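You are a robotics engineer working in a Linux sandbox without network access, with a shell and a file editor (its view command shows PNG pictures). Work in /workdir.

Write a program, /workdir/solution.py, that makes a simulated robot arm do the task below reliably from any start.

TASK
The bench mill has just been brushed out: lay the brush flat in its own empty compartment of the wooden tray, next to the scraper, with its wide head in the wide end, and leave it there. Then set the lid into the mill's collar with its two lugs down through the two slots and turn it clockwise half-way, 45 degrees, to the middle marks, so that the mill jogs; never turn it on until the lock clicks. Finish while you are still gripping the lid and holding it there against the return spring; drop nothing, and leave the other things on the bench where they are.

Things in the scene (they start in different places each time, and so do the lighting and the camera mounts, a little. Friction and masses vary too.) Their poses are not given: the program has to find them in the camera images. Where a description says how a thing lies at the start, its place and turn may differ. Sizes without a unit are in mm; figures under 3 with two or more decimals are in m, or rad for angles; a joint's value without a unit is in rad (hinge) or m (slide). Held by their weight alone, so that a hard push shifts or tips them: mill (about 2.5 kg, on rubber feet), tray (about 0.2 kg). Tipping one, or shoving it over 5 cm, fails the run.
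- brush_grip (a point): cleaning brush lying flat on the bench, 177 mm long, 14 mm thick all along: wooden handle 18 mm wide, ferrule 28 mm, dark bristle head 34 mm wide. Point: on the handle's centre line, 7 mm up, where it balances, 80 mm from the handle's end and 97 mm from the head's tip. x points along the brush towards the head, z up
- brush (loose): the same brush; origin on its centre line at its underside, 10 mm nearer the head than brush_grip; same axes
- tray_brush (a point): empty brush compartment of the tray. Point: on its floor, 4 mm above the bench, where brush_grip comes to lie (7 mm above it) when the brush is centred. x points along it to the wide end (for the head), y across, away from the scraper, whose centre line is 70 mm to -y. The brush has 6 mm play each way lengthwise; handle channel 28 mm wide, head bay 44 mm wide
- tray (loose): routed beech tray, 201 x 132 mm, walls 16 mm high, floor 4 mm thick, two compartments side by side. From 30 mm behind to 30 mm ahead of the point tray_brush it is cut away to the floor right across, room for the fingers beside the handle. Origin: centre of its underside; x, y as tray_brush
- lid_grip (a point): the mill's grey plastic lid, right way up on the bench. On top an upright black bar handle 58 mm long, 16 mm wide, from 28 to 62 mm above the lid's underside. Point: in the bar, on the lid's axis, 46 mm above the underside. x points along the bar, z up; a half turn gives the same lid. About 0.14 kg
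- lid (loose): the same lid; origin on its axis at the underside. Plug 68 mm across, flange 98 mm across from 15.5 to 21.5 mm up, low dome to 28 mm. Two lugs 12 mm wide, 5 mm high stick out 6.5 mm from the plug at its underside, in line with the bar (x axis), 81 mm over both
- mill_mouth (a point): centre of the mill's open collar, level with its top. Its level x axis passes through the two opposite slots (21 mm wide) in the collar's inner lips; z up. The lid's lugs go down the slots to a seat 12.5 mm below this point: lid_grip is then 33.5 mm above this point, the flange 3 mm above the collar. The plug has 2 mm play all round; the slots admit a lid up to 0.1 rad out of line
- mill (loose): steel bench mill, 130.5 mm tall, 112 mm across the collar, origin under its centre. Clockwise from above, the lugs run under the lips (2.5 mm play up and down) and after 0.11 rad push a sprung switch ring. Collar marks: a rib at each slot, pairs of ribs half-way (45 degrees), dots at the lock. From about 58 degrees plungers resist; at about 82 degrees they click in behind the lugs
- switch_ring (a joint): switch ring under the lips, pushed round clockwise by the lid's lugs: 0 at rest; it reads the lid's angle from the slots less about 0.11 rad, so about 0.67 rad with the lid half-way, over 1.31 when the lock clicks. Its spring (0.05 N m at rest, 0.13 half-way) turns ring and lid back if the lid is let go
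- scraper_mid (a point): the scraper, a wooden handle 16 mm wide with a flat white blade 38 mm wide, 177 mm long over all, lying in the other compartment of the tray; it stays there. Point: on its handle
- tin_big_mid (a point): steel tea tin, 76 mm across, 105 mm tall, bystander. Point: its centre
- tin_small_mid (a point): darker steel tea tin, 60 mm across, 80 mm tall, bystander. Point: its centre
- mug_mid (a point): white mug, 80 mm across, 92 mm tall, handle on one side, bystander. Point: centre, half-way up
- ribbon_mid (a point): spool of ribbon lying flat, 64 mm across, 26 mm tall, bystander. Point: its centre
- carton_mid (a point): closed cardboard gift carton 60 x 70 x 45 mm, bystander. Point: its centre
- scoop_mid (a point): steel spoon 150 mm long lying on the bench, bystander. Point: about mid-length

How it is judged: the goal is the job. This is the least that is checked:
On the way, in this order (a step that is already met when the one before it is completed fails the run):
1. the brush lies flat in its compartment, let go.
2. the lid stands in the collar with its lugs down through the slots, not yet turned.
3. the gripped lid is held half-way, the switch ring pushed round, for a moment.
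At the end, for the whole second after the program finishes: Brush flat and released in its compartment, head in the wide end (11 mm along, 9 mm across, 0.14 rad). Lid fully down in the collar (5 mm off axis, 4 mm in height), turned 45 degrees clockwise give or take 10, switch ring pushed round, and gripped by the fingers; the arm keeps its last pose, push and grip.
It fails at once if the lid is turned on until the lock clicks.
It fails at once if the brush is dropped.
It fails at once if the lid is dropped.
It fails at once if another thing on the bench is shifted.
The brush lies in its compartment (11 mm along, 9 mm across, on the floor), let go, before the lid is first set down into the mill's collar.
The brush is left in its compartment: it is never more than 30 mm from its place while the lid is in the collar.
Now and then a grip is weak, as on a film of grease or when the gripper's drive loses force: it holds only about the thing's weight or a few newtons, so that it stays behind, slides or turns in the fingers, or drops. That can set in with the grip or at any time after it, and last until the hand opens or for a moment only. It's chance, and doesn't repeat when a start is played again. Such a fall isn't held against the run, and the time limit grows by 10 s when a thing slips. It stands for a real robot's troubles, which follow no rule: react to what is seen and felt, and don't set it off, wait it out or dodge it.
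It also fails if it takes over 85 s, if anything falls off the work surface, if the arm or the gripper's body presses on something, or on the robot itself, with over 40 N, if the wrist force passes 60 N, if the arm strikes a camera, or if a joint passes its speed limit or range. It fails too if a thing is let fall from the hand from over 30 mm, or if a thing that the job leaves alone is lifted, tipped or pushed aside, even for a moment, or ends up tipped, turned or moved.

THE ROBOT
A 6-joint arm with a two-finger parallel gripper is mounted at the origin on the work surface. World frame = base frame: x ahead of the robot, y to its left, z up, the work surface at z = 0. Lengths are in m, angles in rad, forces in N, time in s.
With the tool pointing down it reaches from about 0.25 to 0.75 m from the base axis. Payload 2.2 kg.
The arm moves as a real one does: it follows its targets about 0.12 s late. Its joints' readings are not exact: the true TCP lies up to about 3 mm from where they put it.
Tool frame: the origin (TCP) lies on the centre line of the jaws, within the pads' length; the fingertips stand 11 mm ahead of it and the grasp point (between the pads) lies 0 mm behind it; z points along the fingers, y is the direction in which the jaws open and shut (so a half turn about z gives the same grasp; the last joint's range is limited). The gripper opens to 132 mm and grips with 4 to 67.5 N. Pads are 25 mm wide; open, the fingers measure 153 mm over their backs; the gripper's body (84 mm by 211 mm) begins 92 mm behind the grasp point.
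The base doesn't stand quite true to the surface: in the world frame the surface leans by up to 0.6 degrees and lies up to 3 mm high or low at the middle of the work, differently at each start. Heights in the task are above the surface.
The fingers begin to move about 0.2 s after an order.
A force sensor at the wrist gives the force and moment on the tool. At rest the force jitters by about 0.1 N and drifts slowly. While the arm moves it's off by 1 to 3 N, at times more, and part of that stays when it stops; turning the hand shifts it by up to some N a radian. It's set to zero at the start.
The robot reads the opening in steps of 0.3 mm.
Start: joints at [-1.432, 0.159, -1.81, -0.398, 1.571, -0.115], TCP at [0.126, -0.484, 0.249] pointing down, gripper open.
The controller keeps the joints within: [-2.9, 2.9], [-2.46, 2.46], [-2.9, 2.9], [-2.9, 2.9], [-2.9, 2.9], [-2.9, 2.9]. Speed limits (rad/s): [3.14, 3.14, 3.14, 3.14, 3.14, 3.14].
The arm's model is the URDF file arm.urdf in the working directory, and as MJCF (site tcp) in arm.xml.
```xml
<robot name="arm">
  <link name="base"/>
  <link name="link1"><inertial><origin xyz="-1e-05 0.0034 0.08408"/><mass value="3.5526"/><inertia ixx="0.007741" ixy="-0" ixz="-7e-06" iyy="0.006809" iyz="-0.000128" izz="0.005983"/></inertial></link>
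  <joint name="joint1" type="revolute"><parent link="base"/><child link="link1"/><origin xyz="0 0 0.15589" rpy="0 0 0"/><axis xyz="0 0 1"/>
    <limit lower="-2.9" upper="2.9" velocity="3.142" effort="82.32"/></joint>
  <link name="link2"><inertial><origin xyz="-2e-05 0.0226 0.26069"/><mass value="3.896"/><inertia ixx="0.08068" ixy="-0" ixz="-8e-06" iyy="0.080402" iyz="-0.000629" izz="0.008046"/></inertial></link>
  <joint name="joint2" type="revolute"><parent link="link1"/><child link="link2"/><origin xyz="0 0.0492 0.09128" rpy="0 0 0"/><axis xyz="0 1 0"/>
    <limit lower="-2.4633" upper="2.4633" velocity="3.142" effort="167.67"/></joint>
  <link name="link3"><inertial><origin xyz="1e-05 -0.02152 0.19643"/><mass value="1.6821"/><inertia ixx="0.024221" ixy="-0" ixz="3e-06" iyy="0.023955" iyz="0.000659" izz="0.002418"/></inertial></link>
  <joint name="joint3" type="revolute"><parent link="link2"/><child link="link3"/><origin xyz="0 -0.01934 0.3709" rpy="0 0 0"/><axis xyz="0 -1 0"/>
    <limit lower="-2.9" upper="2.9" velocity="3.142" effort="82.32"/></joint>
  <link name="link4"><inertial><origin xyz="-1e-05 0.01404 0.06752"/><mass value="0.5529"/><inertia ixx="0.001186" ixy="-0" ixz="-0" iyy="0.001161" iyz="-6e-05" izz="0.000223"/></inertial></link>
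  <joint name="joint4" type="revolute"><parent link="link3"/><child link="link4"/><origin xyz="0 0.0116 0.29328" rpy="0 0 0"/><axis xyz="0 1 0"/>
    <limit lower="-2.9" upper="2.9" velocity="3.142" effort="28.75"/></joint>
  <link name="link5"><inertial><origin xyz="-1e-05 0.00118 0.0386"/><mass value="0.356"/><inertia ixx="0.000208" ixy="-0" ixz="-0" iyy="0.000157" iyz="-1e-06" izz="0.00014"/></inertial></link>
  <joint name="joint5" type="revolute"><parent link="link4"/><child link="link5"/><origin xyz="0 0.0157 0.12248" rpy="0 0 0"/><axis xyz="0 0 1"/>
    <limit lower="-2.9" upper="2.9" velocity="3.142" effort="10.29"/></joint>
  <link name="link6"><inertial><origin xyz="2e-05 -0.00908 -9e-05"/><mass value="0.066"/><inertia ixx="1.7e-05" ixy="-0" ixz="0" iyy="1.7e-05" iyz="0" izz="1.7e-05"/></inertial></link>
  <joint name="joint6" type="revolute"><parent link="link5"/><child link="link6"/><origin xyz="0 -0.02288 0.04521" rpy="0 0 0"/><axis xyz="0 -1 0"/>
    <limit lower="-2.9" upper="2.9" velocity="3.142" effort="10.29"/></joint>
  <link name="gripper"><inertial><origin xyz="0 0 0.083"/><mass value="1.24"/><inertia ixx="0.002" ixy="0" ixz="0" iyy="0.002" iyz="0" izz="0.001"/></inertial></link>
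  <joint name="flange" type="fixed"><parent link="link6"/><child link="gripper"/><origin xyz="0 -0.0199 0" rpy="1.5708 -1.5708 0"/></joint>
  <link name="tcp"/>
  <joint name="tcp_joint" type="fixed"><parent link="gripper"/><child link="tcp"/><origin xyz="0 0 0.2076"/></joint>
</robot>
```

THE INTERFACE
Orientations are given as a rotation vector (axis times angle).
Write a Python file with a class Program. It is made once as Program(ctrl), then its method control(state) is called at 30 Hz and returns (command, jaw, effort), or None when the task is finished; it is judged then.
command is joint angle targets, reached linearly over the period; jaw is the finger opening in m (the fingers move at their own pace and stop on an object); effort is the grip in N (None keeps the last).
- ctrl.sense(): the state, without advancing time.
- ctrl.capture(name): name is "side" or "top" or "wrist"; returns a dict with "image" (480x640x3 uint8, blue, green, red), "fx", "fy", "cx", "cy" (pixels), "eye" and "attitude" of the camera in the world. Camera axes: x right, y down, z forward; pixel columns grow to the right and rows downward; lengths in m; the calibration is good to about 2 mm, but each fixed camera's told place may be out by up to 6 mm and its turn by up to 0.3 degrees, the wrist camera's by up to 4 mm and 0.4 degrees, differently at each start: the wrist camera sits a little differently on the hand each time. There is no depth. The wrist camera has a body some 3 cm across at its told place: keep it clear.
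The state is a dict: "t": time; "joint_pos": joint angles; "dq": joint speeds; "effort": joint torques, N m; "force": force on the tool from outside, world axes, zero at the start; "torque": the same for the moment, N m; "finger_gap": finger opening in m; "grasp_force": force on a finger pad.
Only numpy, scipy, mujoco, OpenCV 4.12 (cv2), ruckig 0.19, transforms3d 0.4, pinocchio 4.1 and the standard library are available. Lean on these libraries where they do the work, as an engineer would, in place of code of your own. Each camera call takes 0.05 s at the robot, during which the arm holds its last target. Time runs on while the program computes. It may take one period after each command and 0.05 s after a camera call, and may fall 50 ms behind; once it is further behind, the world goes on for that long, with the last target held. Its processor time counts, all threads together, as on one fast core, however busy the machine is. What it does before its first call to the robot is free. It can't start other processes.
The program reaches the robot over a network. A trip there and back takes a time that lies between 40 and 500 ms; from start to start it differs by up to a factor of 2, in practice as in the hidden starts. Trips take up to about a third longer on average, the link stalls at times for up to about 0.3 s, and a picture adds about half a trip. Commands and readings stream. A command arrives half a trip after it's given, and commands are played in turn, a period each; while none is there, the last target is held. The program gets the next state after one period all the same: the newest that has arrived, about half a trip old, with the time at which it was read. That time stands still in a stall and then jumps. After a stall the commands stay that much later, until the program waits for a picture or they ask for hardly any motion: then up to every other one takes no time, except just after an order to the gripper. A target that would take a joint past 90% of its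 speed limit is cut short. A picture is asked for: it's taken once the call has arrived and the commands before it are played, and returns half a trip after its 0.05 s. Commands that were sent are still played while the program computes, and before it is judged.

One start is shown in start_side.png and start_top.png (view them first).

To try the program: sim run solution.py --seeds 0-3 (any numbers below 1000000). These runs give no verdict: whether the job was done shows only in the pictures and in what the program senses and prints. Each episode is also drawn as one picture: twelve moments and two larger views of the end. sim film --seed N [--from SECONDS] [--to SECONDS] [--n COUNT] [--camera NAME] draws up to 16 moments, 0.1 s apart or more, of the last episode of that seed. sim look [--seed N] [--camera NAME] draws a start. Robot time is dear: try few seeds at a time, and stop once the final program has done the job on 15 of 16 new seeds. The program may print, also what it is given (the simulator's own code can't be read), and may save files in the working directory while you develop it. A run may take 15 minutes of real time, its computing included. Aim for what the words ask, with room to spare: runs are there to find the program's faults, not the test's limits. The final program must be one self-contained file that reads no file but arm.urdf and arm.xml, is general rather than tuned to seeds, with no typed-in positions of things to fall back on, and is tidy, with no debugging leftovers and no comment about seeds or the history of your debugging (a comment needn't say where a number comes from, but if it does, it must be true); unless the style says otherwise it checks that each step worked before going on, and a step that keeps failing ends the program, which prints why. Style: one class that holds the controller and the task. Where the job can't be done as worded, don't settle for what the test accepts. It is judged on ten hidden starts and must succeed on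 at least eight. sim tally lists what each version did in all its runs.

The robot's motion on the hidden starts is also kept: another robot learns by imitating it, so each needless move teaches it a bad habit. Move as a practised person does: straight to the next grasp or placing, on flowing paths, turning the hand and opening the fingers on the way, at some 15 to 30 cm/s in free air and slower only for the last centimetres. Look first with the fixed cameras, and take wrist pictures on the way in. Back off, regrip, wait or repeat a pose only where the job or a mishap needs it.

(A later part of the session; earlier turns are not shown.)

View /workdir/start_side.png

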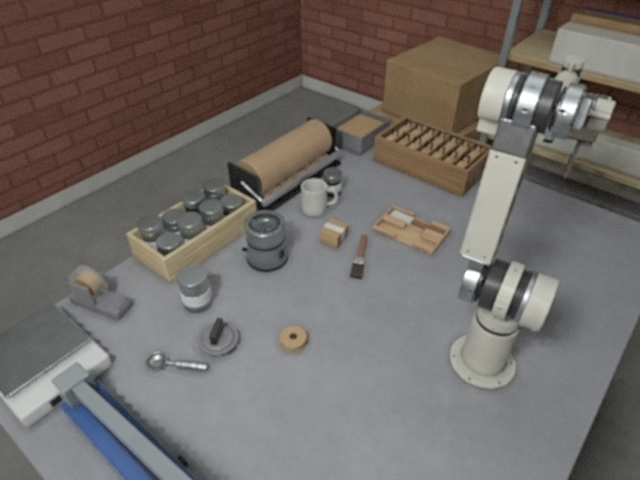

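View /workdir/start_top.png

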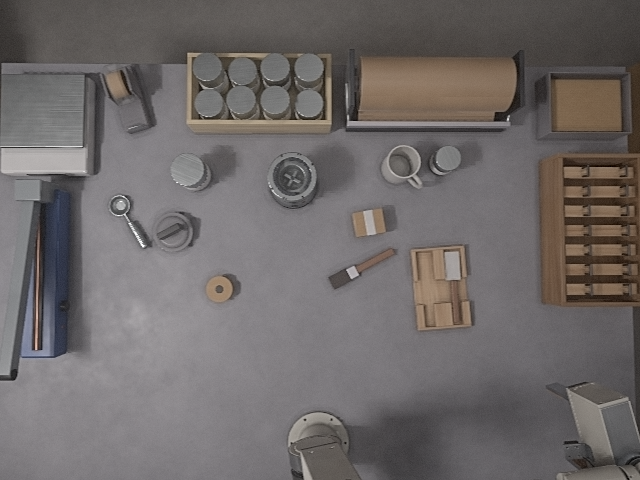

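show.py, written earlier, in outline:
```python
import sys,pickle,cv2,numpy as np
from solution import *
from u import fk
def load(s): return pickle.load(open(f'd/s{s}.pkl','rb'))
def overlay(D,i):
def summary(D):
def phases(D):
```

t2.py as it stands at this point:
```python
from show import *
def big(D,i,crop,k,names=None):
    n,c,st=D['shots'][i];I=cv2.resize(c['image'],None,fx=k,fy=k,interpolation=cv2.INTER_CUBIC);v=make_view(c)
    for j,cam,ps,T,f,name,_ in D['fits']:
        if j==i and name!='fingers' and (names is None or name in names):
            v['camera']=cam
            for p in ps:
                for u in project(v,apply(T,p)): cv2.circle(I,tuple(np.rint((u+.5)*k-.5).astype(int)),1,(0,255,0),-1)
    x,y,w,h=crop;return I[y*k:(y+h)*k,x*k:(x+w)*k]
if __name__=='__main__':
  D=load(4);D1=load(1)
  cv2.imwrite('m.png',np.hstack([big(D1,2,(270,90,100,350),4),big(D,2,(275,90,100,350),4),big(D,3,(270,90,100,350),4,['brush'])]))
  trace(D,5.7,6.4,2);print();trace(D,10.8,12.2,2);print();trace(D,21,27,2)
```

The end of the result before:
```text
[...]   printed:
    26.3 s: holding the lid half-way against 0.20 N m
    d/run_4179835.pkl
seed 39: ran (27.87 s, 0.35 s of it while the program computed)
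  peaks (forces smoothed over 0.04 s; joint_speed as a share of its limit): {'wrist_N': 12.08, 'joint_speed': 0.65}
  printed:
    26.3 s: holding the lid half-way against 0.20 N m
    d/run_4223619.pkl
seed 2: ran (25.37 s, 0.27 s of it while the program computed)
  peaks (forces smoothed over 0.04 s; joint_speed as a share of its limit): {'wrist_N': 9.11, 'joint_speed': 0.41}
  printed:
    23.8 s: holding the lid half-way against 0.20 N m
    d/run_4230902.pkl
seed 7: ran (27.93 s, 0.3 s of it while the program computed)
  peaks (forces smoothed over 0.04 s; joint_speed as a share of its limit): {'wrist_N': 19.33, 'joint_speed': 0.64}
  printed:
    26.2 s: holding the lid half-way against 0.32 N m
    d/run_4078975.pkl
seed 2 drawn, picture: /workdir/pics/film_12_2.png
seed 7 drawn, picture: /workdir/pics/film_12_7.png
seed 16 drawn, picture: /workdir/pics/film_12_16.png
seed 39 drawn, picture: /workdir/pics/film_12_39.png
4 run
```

```bash
cd /workdir; cat > rep.py <<'E'
from show import *
import sys
for s in sys.argv[1:]:
    D=load(s);L=D['log'];print('== seed',s,'mount',[m[:3]*1e3 for m in D['me']],'top',D['top']*1e3,[e for e in D['ev'][:-1]])
    print('   ',' | '.join('%s%d z%.1f f%.2f'%(n,k,T[2,3]*1e3,f)+(' x%.1f y%.1f'%(T[0,3]*1e3,T[1,3]*1e3) if abs(T[0,3])<.05 else '') for k,cam,ps,T,f,n,S in D['fits'] if n!='fingers' and k!=1),'| stow',[round(float(f),2) for k,n,T,f in D['search'] if n=='brush in tray'],'| top',[(n,round(float(f),2)) for k,n,T,f in D['search'] if k==1])
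    F=np.array([l['st']['force'] for l in L]);W=[l['where'] for l in L];Z=np.array([fk(l['st']['joint_pos'])[0] for l in L]);C=np.array([l['coords'][:3] for l in L]);G=np.array([l['st']['finger_gap'] for l in L])
    i=0;o=[]
    while i<len(L):
        key=lambda w:'/'.join(x for x in w.split('/') if x not in('follow','wait_for','stow_brush','pause','settle','release','close'))
        j=i
        while j<len(L) and key(W[j])==key(W[i]): j+=1
        d=F[i:j]-F[i];k=np.linalg.norm(d,axis=1).argmax();o.append('%s %.1fs F%s'%(key(W[i]),L[j-1]['st']['t']-L[i]['st']['t'],d[k].round().astype(int)))
        if 'lower_lid' in W[i]:
            z0=C[j-1,2];m=(Z[i:j,2]<z0+.018);o[-1]+=' dev%.1f'%(np.linalg.norm(Z[i:j,:2]-C[j-1,:2],axis=1)[m].max()*1e3);kk=np.where(m&(F[i:j,2]-F[i:j,2][m][0]>2.5))[0]
            if len(kk): o[-1]+=' touch+%.1f'%((Z[i+kk[0],2]-z0)*1e3)
        if 'lay_brush/travel' in W[i]: o[-1]+=' gap%.1f-%.1f'%(G[i]*1e3,G[j-1]*1e3)
        i=j
    print('   ',' | '.join(o))
E
python3 rep.py 16 39 2 7; python3 -c "
from show import *
D=load(7);t=[l['st']['t'] for l in D['log'] if 'turn_lid' in l['where']][0];trace(D,t-.8,30,3)"
```

View /workdir/pics/film_12_39.png

```text
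== seed 16 mount [array([-2.2, -1.4, -3. ]), array([-1.9, -1.5, -3.1]), array([-2. , -1.5, -2.5])] top [3.  6.1 4.7] []
    brush2 z4.7 f0.97 | brush3 z-0.6 f0.72 x-0.0 y-0.4 | tray3 z2.6 f0.96 | tray4 z2.6 f0.97 | lid5 z0.0 f0.82 | lid6 z1.1 f0.83 x0.5 y0.1 | mill6 z2.3 f0.82 | stow [0.83] | top [('tray', 0.92), ('mill', 0.86), ('mug', 0.88), ('brush', 0.8), ('lid', 0.63), ('tin', 0.95)]
    pick_brush/travel 4.5s F[3 1 0] | pick_brush/take 2.0s F[ 0  0 -2] | lay_brush/travel 3.5s F[-3  2 -2] gap17.5-17.3 | lay_brush/set_down 2.3s F[-4  2 18] | go_to_lid/travel 3.9s F[ 5 -1  1] | pick_lid/take 2.5s F[-1 -3 -1] | seat_lid/travel 2.0s F[ 1  1 -4] | seat_lid 0.1s F[ 1 -1  0] | seat_lid/lower_lid 2.5s F[0 3 2] dev0.3 | turn_lid 2.7s F[5 3 2] |  0.0s F[0 0 0]
== seed 39 mount [array([ 1.4,  0.8, -0.9]), array([ 2.1,  0.9, -1.7]), array([ 1.6,  0.9, -1.1])] top [-3.5 -1.1 -0.4] []
    brush2 z-0.4 f0.91 | brush3 z-0.2 f0.71 x-0.0 y-1.5 | tray3 z-5.2 f0.96 | tray4 z-5.2 f0.99 | lid5 z2.3 f0.82 | lid6 z-1.0 f0.71 x0.1 y0.2 | mill6 z-0.4 f0.83 | stow [0.88] | top [('tray', 0.93), ('mill', 0.93), ('mug', 0.91), ('brush', 0.8), ('lid', 0.59), ('tin', 0.97)]
    pick_brush/travel 4.2s F[ 3 -2 -1] | pick_brush/take 2.1s F[ 2 -4  1] | lay_brush/travel 3.5s F[-1  0 -4] gap18.3-18.3 | lay_brush/set_down 2.3s F[-1  1  7] | go_to_lid/travel 3.6s F[-1  3  2] | pick_lid/take 2.6s F[ 1 -1  1] | seat_lid/travel 2.5s F[-2  4 -2] | seat_lid 0.1s F[-2  0  1] | seat_lid/lower_lid 2.5s F[ 1  2 -2] dev0.6 | turn_lid 2.7s F[-1 -4  7] |  0.0s F[0 0 0]
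== seed 2 mount [array([-2.9, -0.1, -0.5]), array([-2.2, -0. , -1.2]), array([-2.7, -0.1, -0.4])] top [-4.6 -2.7 -2.4] []
    brush2 z-2.4 f0.95 | brush3 z1.7 f0.78 x-0.0 y0.2 | tray3 z-5.3 f0.88 | tray4 z-5.3 f0.99 | lid5 z-0.4 f0.88 | lid6 z-0.3 f0.84 x-0.4 y-0.1 | mill6 z0.3 f0.88 | stow [0.67] | top [('tray', 0.92), ('mill', 0.86), ('mug', 0.95), ('brush', 0.8), ('lid', 0.71), ('tin', 0.98)]
    pick_brush/travel 4.5s F[-4  1  0] | pick_brush/take 2.1s F[ 0 -3 -1] | lay_brush/travel 3.0s F[ 5 -1 -6] gap18.8-18.6 | lay_brush/set_down 2.2s F[-1  2  6] | go_to_lid/travel 3.4s F[ 1  2 -3] | pick_lid/take 2.5s F[ 2 -2  2] | seat_lid/travel 1.4s F[ 1  2 -4] | seat_lid 0.1s F[ 0 -1  0] | seat_lid/lower_lid 2.6s F[-2  1 -1] dev0.6 | turn_lid 1.9s F[-3 -3  5] |  0.0s F[0 0 0]
== seed 7 mount [array([-0.4, -1.8, -2. ]), array([-0. , -1.8, -2.2]), array([-0.2, -1.8, -1.7])] top [-2.4 -1.1  2.2] []
    brush2 z2.2 f0.97 | brush3 z-0.7 f0.90 x0.0 y0.0 | tray3 z-3.2 f0.95 | tray4 z-3.2 f1.00 | lid5 z2.5 f0.80 | lid6 z2.0 f0.73 x-0.3 y0.1 | mill6 z2.3 f0.65 | stow [0.79] | top [('tray', 0.93), ('mill', 0.89), ('mug', 0.92), ('brush', 0.79), ('lid', 0.66), ('tin', 0.98)]
    pick_brush/travel 4.4s F[ 2  2 -1] | pick_brush/take 2.4s F[-3 -1  2] | lay_brush/travel 2.7s F[ 3 -1 -1] gap17.8-17.8 | lay_brush/set_down 2.6s F[-4  1 18] | go_to_lid/travel 3.3s F[1 1 5] | pick_lid/take 3.0s F[ 0 -2 -1] | seat_lid/travel 1.9s F[2 2 2] | seat_lid 0.0s F[-1  0  0] | seat_lid/lower_lid 2.9s F[-2  3  1] dev0.5 | turn_lid 2.7s F[-6 -3 14] |  0.0s F[0 0 0]
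22.68 t_lid/lower_lid/follow [577.3 141.4 177.7] [578.3 141.6 192.9] 3.0 [-0.6  0.2 -2.1] [2.6 2.2 2.1] 16.0 9.0
22.82 t_lid/lower_lid/follow [577.3 141.4 175.5] [577.8 141.6 189.3] 3.0 [-0.8  0.6 -1.3] [2.2 1.  1.2] 16.0 9.0
22.90 t_lid/lower_lid/follow [577.3 141.4 173.3] [577.7 141.5 187.3] 3.0 [-0.9  0.8 -1.3] [0.6 1.5 1.4] 16.0 9.0
23.02 t_lid/lower_lid/follow [577.3 141.4 171.4] [577.5 141.5 184.4] 3.0 [-1.1  0.1 -1.9] [2.3 1.1 1. ] 16.0 9.0
23.10 t_lid/lower_lid/follow [577.3 141.4 170.5] [577.4 141.5 182.4] 3.0 [-1.1  0.5 -1.6] [2.3 0.  1.2] 16.0 9.0
23.20 er_lid/settle/wait_for [577.3 141.4 170.4] [577.4 141.5 180.1] 3.0 [-0.5  0.9 -1.5] [2.  0.7 1.7] 16.0 9.0
23.31 er_lid/settle/wait_for [577.3 141.4 170.4] [577.3 141.5 177.7] 3.0 [-1.2  0.1 -2.1] [1.7 1.4 1. ] 16.0 9.0
23.41 er_lid/settle/wait_for [577.3 141.4 170.4] [577.3 141.5 175.5] 3.0 [-1.   0.3 -2. ] [2.4 2.3 1.2] 16.0 9.0
23.50 turn_lid/follow [577.3 141.4 170.4] [577.9 141.6 174.2] 3.0 [-2.8 -0.1  4.3] [ 1.8 33.5  2.7] 16.0 9.0
23.61 turn_lid/follow [577.3 141.4 170.8] [579.  141.7 174.1] 3.0 [-5.3 -0.6 11.4] [-10.  110.9   3.7] 16.0 9.0
23.69 turn_lid/follow [577.3 141.3 171.3] [579.2 141.8 174.1] 3.0 [-7.4 -1.1 13.7] [-20.2 156.8   3.1] 16.0 9.0
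23.79 turn_lid/follow [577.3 141.3 171.4] [579.3 141.8 174. ] 3.0 [-7.7 -1.1 13.9] [-23.2 161.1   2.6] 16.0 9.0
23.91 turn_lid/follow [577.2 141.3 171.4] [579.3 141.8 174.1] 3.0 [-7.8 -1.4 14.3] [-24.  166.3   2.3] 15.7 35.0
23.98 turn_lid/follow [577.2 141.3 171.4] [579.3 141.8 174.1] 3.0 [-7.7 -1.3 14.2] [-24.8 165.7   6.5] 15.7 35.0
24.11 turn_lid/follow [577.2 141.3 171.4] [579.3 141.8 174.1] 1.0 [-6.4 -1.5 13.9] [-27.7 137.5  14.4] 15.7 35.0
24.18 turn_lid/follow [577.2 141.2 171.4] [579.3 141.7 174.1] -1.6 [-5.1 -2.9 14.3] [-56.6 117.3  20.4] 15.7 35.0
24.30 turn_lid/follow [577.2 141.2 171.4] [579.4 141.6 174.1] -6.3 [-2.9 -2.9 13.9] [-69.3  74.3  18.9] 15.7 35.0
24.40 turn_lid/follow [577.2 141.2 171.4] [579.5 141.3 174.1] -10.8 [-3.6 -2.3 12.3] [-51.4  71.6  21.2] 15.7 35.0
24.50 turn_lid/follow [577.1 141.2 171.4] [579.5 141.1 174.1] -15.4 [-5.1 -2.7 13.5] [-78.8 113.1  24.9] 15.7 35.0
24.60 turn_lid/follow [577.1 141.2 171.4] [579.5 140.9 174. ] -19.9 [-6.  -3.4 13.3] [-87.3 124.6  25.7] 15.7 35.0
24.71 rn_lid/settle/wait_for [577.1 141.2 171.4] [579.5 140.8 174. ] -24.9 [-5.5 -4.2 13.5] [-87.9 113.4  25.5] 15.7 35.0
24.80 rn_lid/settle/wait_for [577.1 141.2 171.4] [579.6 140.7 174.1] -29.1 [-4.  -3.3 13.4] [-91.8  94.2  25.1] 15.7 35.0
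24.90 rn_lid/settle/wait_for [577.1 141.2 171.4] [579.6 140.6 174. ] -33.7 [-5.3 -4.5 13.7] [-107.9  127.    28.2] 15.7 35.0
25.00 rn_lid/settle/wait_for [577.1 141.2 171.4] [579.5 140.5 174. ] -37.9 [-7.9 -4.1 15. ] [-116.1  203.2   32.2] 15.7 35.0
25.10 rn_lid/settle/wait_for [577.1 141.2 171.4] [579.5 140.5 174. ] -40.6 [-9.3 -3.9 16.2] [-109.3  234.6   33.1] 15.7 35.1
25.20 rn_lid/settle/wait_for [577.1 141.2 171.4] [579.5 140.5 174. ] -41.5 [-9.3 -3.6 16.6] [-108.   240.4   33.2] 15.7 35.1
25.30 rn_lid/settle/wait_for [577.1 141.2 171.4] [579.5 140.5 174. ] -41.8 [-9.4 -3.7 16.7] [-106.6  241.4   32.3] 15.7 35.1
25.41 rn_lid/settle/wait_for [577.1 141.2 171.4] [579.5 140.5 174. ] -41.8 [-9.4 -3.6 16.9] [-107.4  242.2   33. ] 15.7 35.1
25.50 rn_lid/settle/wait_for [577.1 141.2 171.4] [579.5 140.5 174. ] -41.8 [-9.4 -3.6 16.9] [-107.7  241.5   34.7] 15.7 35.1
25.59 rn_lid/settle/wait_for [577.1 141.2 171.4] [579.5 140.5 174. ] -41.8 [-9.4 -3.6 16.9] [-107.6  242.6   33.8] 15.7 35.1
25.71 rn_lid/settle/wait_for [577.1 141.2 171.4] [579.5 140.5 174. ] -41.8 [-9.4 -3.6 17. ] [-107.3  241.9   34.1] 15.7 35.1
25.82 rn_lid/settle/wait_for [577.1 141.2 171.4] [579.5 140.5 174. ] -41.8 [-9.4 -3.6 17. ] [-107.   242.4   34.3] 15.7 35.1
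25.91 rn_lid/settle/wait_for [577.1 141.2 171.4] [579.5 140.5 174. ] -41.8 [-9.4 -3.6 17. ] [-106.7  242.2   34.6] 15.7 35.1
25.97 rn_lid/settle/wait_for [577.1 141.2 171.4] [579.5 140.5 174. ] -41.8 [-9.4 -3.7 17. ] [-106.9  241.5   34.3] 15.7 35.1
26.11 rn_lid/settle/wait_for [577.1 141.2 171.4] [579.5 140.5 174. ] -41.8 [-9.3 -3.6 16.9] [-108.1  242.4   34.2] 15.7 35.1
26.20  [577.1 141.2 171.4] [579.5 140.5 174. ] -41.8 [-9.4 -3.5 16.9] [-107.7  242.8   34.3] 15.7 35.1
```

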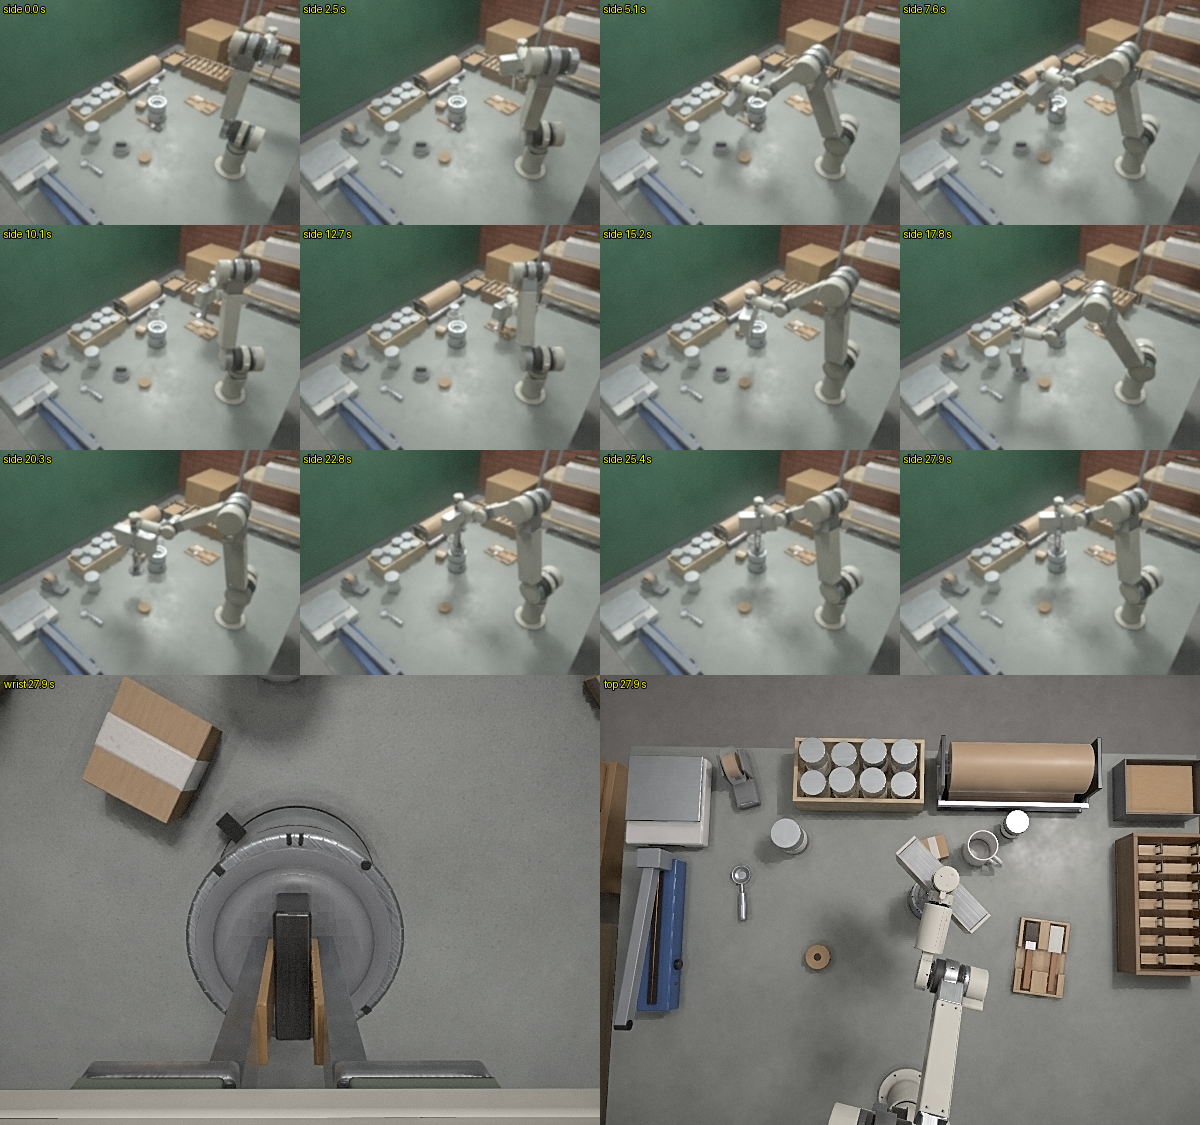

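```bash
cd /workdir; python3 -c "
from show import *
for s in (16,7,39,2):
  D=load(s);t=[l['st']['t'] for l in D['log'] if 'set_down/pause' in l['where']][0];print(s);trace(D,t+.1,t+.7,2)
  t=[l['st']['t'] for l in D['log'] if 'turn_lid' in l['where']][0];trace(D,t-.2,t+.5,3)"
```

```text
16
11.91 _down/release/wait_for [ 455.  -322.6   24.6] [ 454.6 -323.6   32.2] 174.8 [-0.8  1.9 -0.5] [-5.6  9.3  6.2] 17.8 8.9
12.00 _down/release/wait_for [ 455.  -322.6   24.6] [ 455.1 -323.4   29.1] 174.9 [-4.3  2.5  8.9] [42.9 65.9 10.9] 17.8 8.8
12.07 _down/release/wait_for [ 455.  -322.6   24.6] [ 455.8 -324.1   27.9] 174.9 [-3.9  1.5  9. ] [11.8 66.8 10.5] 17.8 8.9
12.12 _down/release/wait_for [ 455.  -322.6   24.6] [ 456.2 -324.4   27.3] 174.9 [-5.5  3.3 17.1] [ 86.  111.5  15.8] 17.8 9.2
12.20 _down/release/wait_for [ 455.  -322.6   24.6] [ 456.5 -324.6   27.4] 174.9 [-5.3  4.1 15.5] [99.2 97.3 17.1] 17.8 9.1
12.27 _down/release/wait_for [ 455.  -322.6   24.6] [ 456.6 -324.7   27.4] 174.9 [-5.1  4.2 15.3] [98.6 95.9 17.5] 17.8 9.1
12.32 _down/release/wait_for [ 455.  -322.6   24.6] [ 456.6 -324.7   27.4] 174.9 [-5.2  4.1 15.1] [97.1 95.5 17.2] 17.8 9.1
12.39 _down/release/wait_for [ 455.  -322.6   24.6] [ 456.6 -324.7   27.4] 174.9 [-5.2  4.2 15.1] [100.   96.8  18.5] 17.8 9.1
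12.47 o_to_lid/travel/follow [ 455.  -322.6   25. ] [ 455.8 -323.9   25.9] 174.9 [-1.4  1.1 -0.3] [-3.5  9.   5.3] 25.0 0.0
23.40 t_lid/lower_lid/follow [532.4  10.9 171.2] [532.5  10.6 177.4] 28.0 [ 1.6  0.6 -0.5] [ 5.  -5.6  3.2] 16.0 9.0
23.50 er_lid/settle/wait_for [532.4  10.9 171.2] [532.4  10.6 175.2] 28.0 [ 1.2  0.6 -1. ] [ 4.9 -5.   2. ] 16.0 9.0
23.57 turn_lid/follow [532.4  10.9 171.2] [532.8  10.6 174.1] 28.0 [-2.   1.1  7.5] [13.  68.8  2.7] 16.0 9.0
23.68 turn_lid/follow [532.4  10.9 171.5] [533.9  10.5 174. ] 28.0 [-2.4  1.4 10.7] [18.3 95.4  2.9] 16.0 9.0
23.80 turn_lid/follow [532.4  10.9 172. ] [534.3  10.5 174. ] 28.0 [-3.3  1.6 12. ] [ 20.8 104.8   2.1] 16.0 9.0
23.89 turn_lid/follow [532.4  10.9 172.2] [534.4  10.5 174. ] 28.0 [-3.2  1.5 12.1] [ 17.  108.7   0.4] 15.7 35.0
23.98 turn_lid/follow [532.3  11.  172.2] [534.4  10.5 174. ] 27.7 [-1.   1.4 10.8] [14.2 52.  12. ] 15.7 35.0
7
11.62 _down/release/wait_for [ 408.7 -163.2   14.8] [ 408.5 -164.    18.6] 170.6 [-1.5 -0.5  3.4] [ 0.9 21.9  1.1] 17.8 9.0
11.68 _down/release/wait_for [ 408.7 -163.2   14.8] [ 409.5 -164.5   18.2] 170.6 [-3.4 -0.1 14.8] [35.7 69.8  1.3] 17.8 9.0
11.74 _down/release/wait_for [ 408.7 -163.2   14.8] [ 410.3 -165.    17.9] 170.6 [-3.9 -0.1 16.2] [36.2 72.9  1.9] 17.8 9.0
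11.79 _down/release/wait_for [ 408.7 -163.2   14.8] [ 410.4 -165.    17.8] 170.6 [-4.   0.4 16.6] [39.3 77.2  1.7] 17.8 9.0
11.86 _down/release/wait_for [ 408.7 -163.2   14.8] [ 410.5 -165.1   17.8] 170.6 [-4.   0.4 16.1] [35.5 75.8  1.7] 17.8 9.0
11.93 _down/release/wait_for [ 408.7 -163.2   14.8] [ 410.8 -165.2   17.7] 170.6 [-3.6  0.3 16.4] [36.3 73.7  2.6] 18.1 9.1
23.27 er_lid/settle/wait_for [577.3 141.4 170.4] [577.3 141.5 178.4] 3.0 [-0.8  0.3 -1.7] [1.4 1.1 1.3] 16.0 9.0
23.38 er_lid/settle/wait_for [577.3 141.4 170.4] [577.3 141.5 176.2] 3.0 [-1.2  0.5 -1.7] [1.9 1.4 1.6] 16.0 9.0
23.47 turn_lid/follow [577.3 141.4 170.4] [577.3 141.5 174.2] 3.0 [-3.9 -0.4  3. ] [-10.3  37.2   2.2] 16.0 9.0
23.57 turn_lid/follow [577.3 141.4 170.6] [578.7 141.7 174.1] 3.0 [-3.6 -0.2  9. ] [ 1.5 58.5  3.2] 16.0 9.0
23.68 turn_lid/follow [577.3 141.4 171.1] [579.2 141.8 174.1] 3.0 [-6.9 -1.1 13.6] [-20.3 146.    2.1] 16.0 9.0
23.76 turn_lid/follow [577.3 141.3 171.4] [579.3 141.8 174. ] 3.0 [-7.6 -1.1 14.1] [-22.9 161.8   2.9] 16.0 9.0
23.88 turn_lid/follow [577.3 141.3 171.4] [579.3 141.8 174.1] 3.0 [-7.7 -1.3 14.4] [-23.1 169.3   2.1] 15.7 35.0
23.95 turn_lid/follow [577.2 141.3 171.4] [579.3 141.8 174.1] 3.0 [-7.7 -1.4 14.3] [-24.2 166.5   2.3] 15.7 35.0
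39
11.66 _down/release/wait_for [ 368.8 -320.5   18. ] [ 367.6 -322.2   28.3] 173.3 [ 0.2 -0.2 -0.2] [-15.1   3.2   1.4] 18.8 8.7
11.72 _down/release/wait_for [ 368.8 -320.5   18. ] [ 368.1 -321.8   26. ] 173.3 [ 1.1 -0.1  0. ] [-13.7   4.1   0.7] 18.8 8.7
11.80 _down/release/wait_for [ 368.8 -320.5   18. ] [ 368.5 -321.2   22.6] 173.4 [-0.3 -0.2 -1. ] [-15.3   3.6   0.1] 18.8 8.7
11.88 _down/release/wait_for [ 368.8 -320.5   18. ] [ 368.7 -321.    20.1] 173.4 [-1.8 -0.   5.9] [14.2 33.3  5. ] 18.6 8.6
11.93 _down/release/wait_for [ 368.8 -320.5   18. ] [ 369.1 -321.4   19.5] 173.5 [-1.6 -0.7  6.3] [14.2 31.3  4.2] 18.6 8.6
12.00 _down/release/wait_for [ 368.8 -320.5   18. ] [ 369.3 -321.5   19. ] 173.5 [-1.1 -0.7  6. ] [ 2.1 31.2  3.5] 18.6 8.7
12.07 _down/release/wait_for [ 368.8 -320.5   18. ] [ 369.4 -321.6   18.9] 173.5 [-1.2 -0.7  5.4] [ 3.5 30.7  4.3] 18.6 8.7
12.13 _down/release/wait_for [ 368.8 -320.5   18. ] [ 369.4 -321.5   18.9] 173.5 [ 0.7 -1.1  1.3] [-19.2   0.7   0.1] 18.8 0.0
12.21 o_to_lid/travel/follow [ 368.8 -320.5   18.3] [ 369.2 -321.    18.3] 173.5 [ 0.  -0.2 -0.4] [-11.8   4.5   2.4] 25.8 0.0
23.42 t_lid/lower_lid/follow [523.1 -58.6 170.6] [523.2 -58.7 177.6] -1.0 [-0.5  0.1 -1.6] [ 2.2 -0.4  1.4] 16.0 9.0
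23.51 er_lid/settle/wait_for [523.1 -58.6 170.6] [523.1 -58.7 175.5] -1.0 [-0.6  0.1 -1.5] [ 1.3 -0.7  1.4] 16.0 9.0
23.61 turn_lid/follow [523.1 -58.6 170.6] [523.2 -58.7 173.5] -1.0 [-3.4 -0.3  4. ] [ 1.9 40.1  2.2] 16.0 9.0
23.66 turn_lid/follow [523.1 -58.6 170.8] [524.  -58.8 173.4] -1.0 [-2.   0.4  5.1] [22.5 27.7  4. ] 16.0 9.0
23.80 turn_lid/follow [523.1 -58.6 171.3] [525.  -59.1 173.2] -1.0 [-3.2  0.6  9.6] [23.2 57.1  2.9] 16.0 9.0
23.90 turn_lid/follow [523.1 -58.6 171.6] [525.1 -59.1 173.2] -1.0 [-3.1  0.8  9.7] [35.9 59.5  4.2] 15.7 35.0
24.01 turn_lid/follow [523.1 -58.6 171.6] [525.1 -59.1 173.2] -1.6 [-1.8  0.   8.3] [25.4 22.7  7.1] 15.7 35.0
24.09 turn_lid/follow [523.  -58.6 171.6] [525.1 -59.1 173.2] -3.5 [-1.2 -0.1  8. ] [18.5 22.4  6.7] 15.7 35.0
2
11.35 _down/release/wait_for [ 588.6 -264.9   16.1] [ 588.8 -265.1   22. ] -14.0 [-0.6  0.1 -1. ] [12.5 -3.3 -0.4] 18.8 8.7
11.38 _down/release/wait_for [ 588.6 -264.9   16.1] [ 588.7 -265.1   20.6] -14.0 [-0.2 -0.4 -0.9] [11.4 -3.2  0. ] 18.8 8.7
11.43 _down/release/wait_for [ 588.6 -264.9   16.1] [ 588.6 -265.    19. ] -14.0 [ 0.3  0.8 -0.4] [11.6 -4.  -0.8] 18.8 8.7
11.54 _down/release/wait_for [ 588.6 -264.9   16.1] [ 589.1 -265.3   17.2] -14.0 [-1.1  0.4  4.9] [ 3.7 34.  -2.7] 18.6 8.7
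11.57 _down/release/wait_for [ 588.6 -264.9   16.1] [ 589.2 -265.3   17.2] -14.0 [-1.4  0.9  5.2] [10.2 35.4 -4.1] 18.6 8.7
11.68 _down/release/wait_for [ 588.6 -264.9   16.1] [ 589.2 -265.4   17.2] -14.0 [-1.5  0.9  4.9] [ 9.7 36.9 -3.7] 18.6 8.7
11.75 _down/release/wait_for [ 588.6 -264.9   16.1] [ 589.2 -265.4   17.2] -14.0 [-1.5  1.   5. ] [10.2 39.  -3.2] 18.6 8.7
11.82 o_to_lid/travel/follow [ 588.6 -264.9   16.4] [ 589.1 -265.2   16.7] -14.0 [ 0.4 -0.1  0.8] [ 8.8 -5.2  0.7] 25.0 0.0
11.83 o_to_lid/travel/follow [ 588.6 -264.9   18.2] [ 589.  -265.2   16.5] -14.0 [ 0.1  0.  -0.2] [11.  -2.2 -0. ] 25.8 0.0
11.89 o_to_lid/travel/follow [ 588.6 -264.9   21.9] [ 588.9 -265.2   16.2] -14.0 [ 0.   0.1 -0.2] [10.6 -2.9  0.3] 27.3 0.0
21.72 er_lid/settle/wait_for [637.7 183.4 170.6] [637.8 183.  175.4] 7.0 [-0.7  0.1 -0.6] [-0.2 -0.8 -0.3] 16.0 9.0
21.83 er_lid/settle/wait_for [637.7 183.4 170.6] [637.8 183.  172.9] 7.0 [ 0.4 -0.2 -1.6] [ 0.5 -0.2 -0.1] 16.0 9.0
21.93 turn_lid/follow [637.7 183.4 170.6] [638.2 183.1 171.9] 7.0 [-0.7 -0.2  2. ] [ 2.9 22.3  2.2] 16.0 9.0
22.03 turn_lid/follow [637.7 183.3 171. ] [638.4 183.1 171.8] 7.0 [-1.2 -0.5  3.6] [-0.  35.6  2.8] 16.0 9.0
22.12 turn_lid/follow [637.7 183.3 171.5] [638.4 183.1 171.8] 7.0 [-1.4 -0.6  4.5] [-3.2 40.2  3.4] 16.0 9.0
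22.23 turn_lid/follow [637.7 183.3 171.6] [638.5 183.2 171.8] 7.0 [-1.2 -0.3  5.3] [ 4.9 41.3  2.5] 15.7 35.0
22.32 turn_lid/follow [637.7 183.2 171.6] [638.5 183.1 171.8] 6.0 [-0.6 -0.6  5.7] [-5.1 27.1  4.9] 15.7 35.0
```

```bash
cd /workdir; cat > t5.py <<'E'
from t2 import *
MOUNT=twist(np.array([.0849,.0038,-.1877,-.2112,-.211,1.5605]))
for s in (1,4,7,16,39,2):
    D=load(s)
    for n,c,st in D['shots'][2:7]:
        if n=='wrist':
            h=make_view(c)['camera']@inv(MOUNT);l=[l for l in D['log'] if l['st']['t']<st['t']-.2];k=len(l)-2
            print(s,'%.1f'%st['t'],'told-cmd',(h[:3,3]-D['log'][k]['coords'][:3])*1e3,'sense-told',(fk(st['joint_pos'])[0]-h[:3,3])*1e3,abs(st['dq']).max().round(2))
cv2.imwrite('m.png',np.hstack([big(load(s),3,(100,40,380,420),2,['tray']) for s in (7,16,2)]))
E
python3 t5.py
```

View /workdir/m.png

```text
1 4.2 told-cmd [0.5 0.  2.9] sense-told [ 0.8 -0.2 -1.4] 0.01
1 8.7 told-cmd [-0.1 -0.1  4.4] sense-told [ 0.2 -0.2 -2.7] 0.03
1 16.4 told-cmd [-0.6 -0.4 -1.6] sense-told [0.3 0.2 0.9] 0.0
4 4.6 told-cmd [ 0.4 -0.1  3.2] sense-told [-0.2 -0.  -2.3] 0.02
4 9.9 told-cmd [2.2 1.3 3.6] sense-told [-1.1 -0.8 -2.6] 0.02
4 16.6 told-cmd [0.4 0.2 0.9] sense-told [-0.4 -0.2 -0.7] 0.01
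4 20.4 told-cmd [-0.2  4.   0.8] sense-told [-0.  -2.  -0.6] 0.02
7 5.0 told-cmd [0.3 0.1 3.4] sense-told [ 1.1 -0.2 -1.9] 0.0
7 10.2 told-cmd [ 0.2 -0.2  4.2] sense-told [ 0.2 -0.1 -2.9] 0.01
7 16.7 told-cmd [ 0.3 -0.   0.6] sense-told [-0.2 -0.1 -0.8] 0.0
7 21.2 told-cmd [0.4 0.4 0.8] sense-told [-0.3 -0.3 -0.8] 0.01
16 4.9 told-cmd [0.8 0.2 3.7] sense-told [ 0.4  0.  -2.2] 0.02
16 10.7 told-cmd [-0.5 -0.4  4.4] sense-told [ 0.4 -0.1 -2.4] 0.03
16 17.2 told-cmd [0.1 0.1 0.6] sense-told [-0.1  0.  -0.3] 0.0
16 21.4 told-cmd [1.5 0.4 1.3] sense-told [-0.9 -0.2 -0.9] 0.01
39 4.7 told-cmd [-0.2  0.5  4.1] sense-told [ 0.3 -0.1 -2.5] 0.01
39 10.4 told-cmd [ 0.1 -0.4  4.3] sense-told [ 0.3 -0.1 -2.3] 0.02
39 16.8 told-cmd [ 0.5 -0.1  0.5] sense-told [-0.2 -0.1 -0.1] 0.0
39 21.5 told-cmd [1.4 0.3 0.5] sense-told [-0.8 -0.3 -0.4] 0.01
2 5.0 told-cmd [-0.1 -0.7  2.1] sense-told [ 0.6  0.3 -1.2] 0.01
2 10.1 told-cmd [1.6 1.6 3.3] sense-told [-0.6 -1.2 -2. ] 0.01
2 16.1 told-cmd [0.1 0.  0.3] sense-told [-0.1 -0.  -0.2] 0.0
2 19.8 told-cmd [-0.3  5.8  1.4] sense-told [-0.1 -3.1 -1. ] 0.02
```

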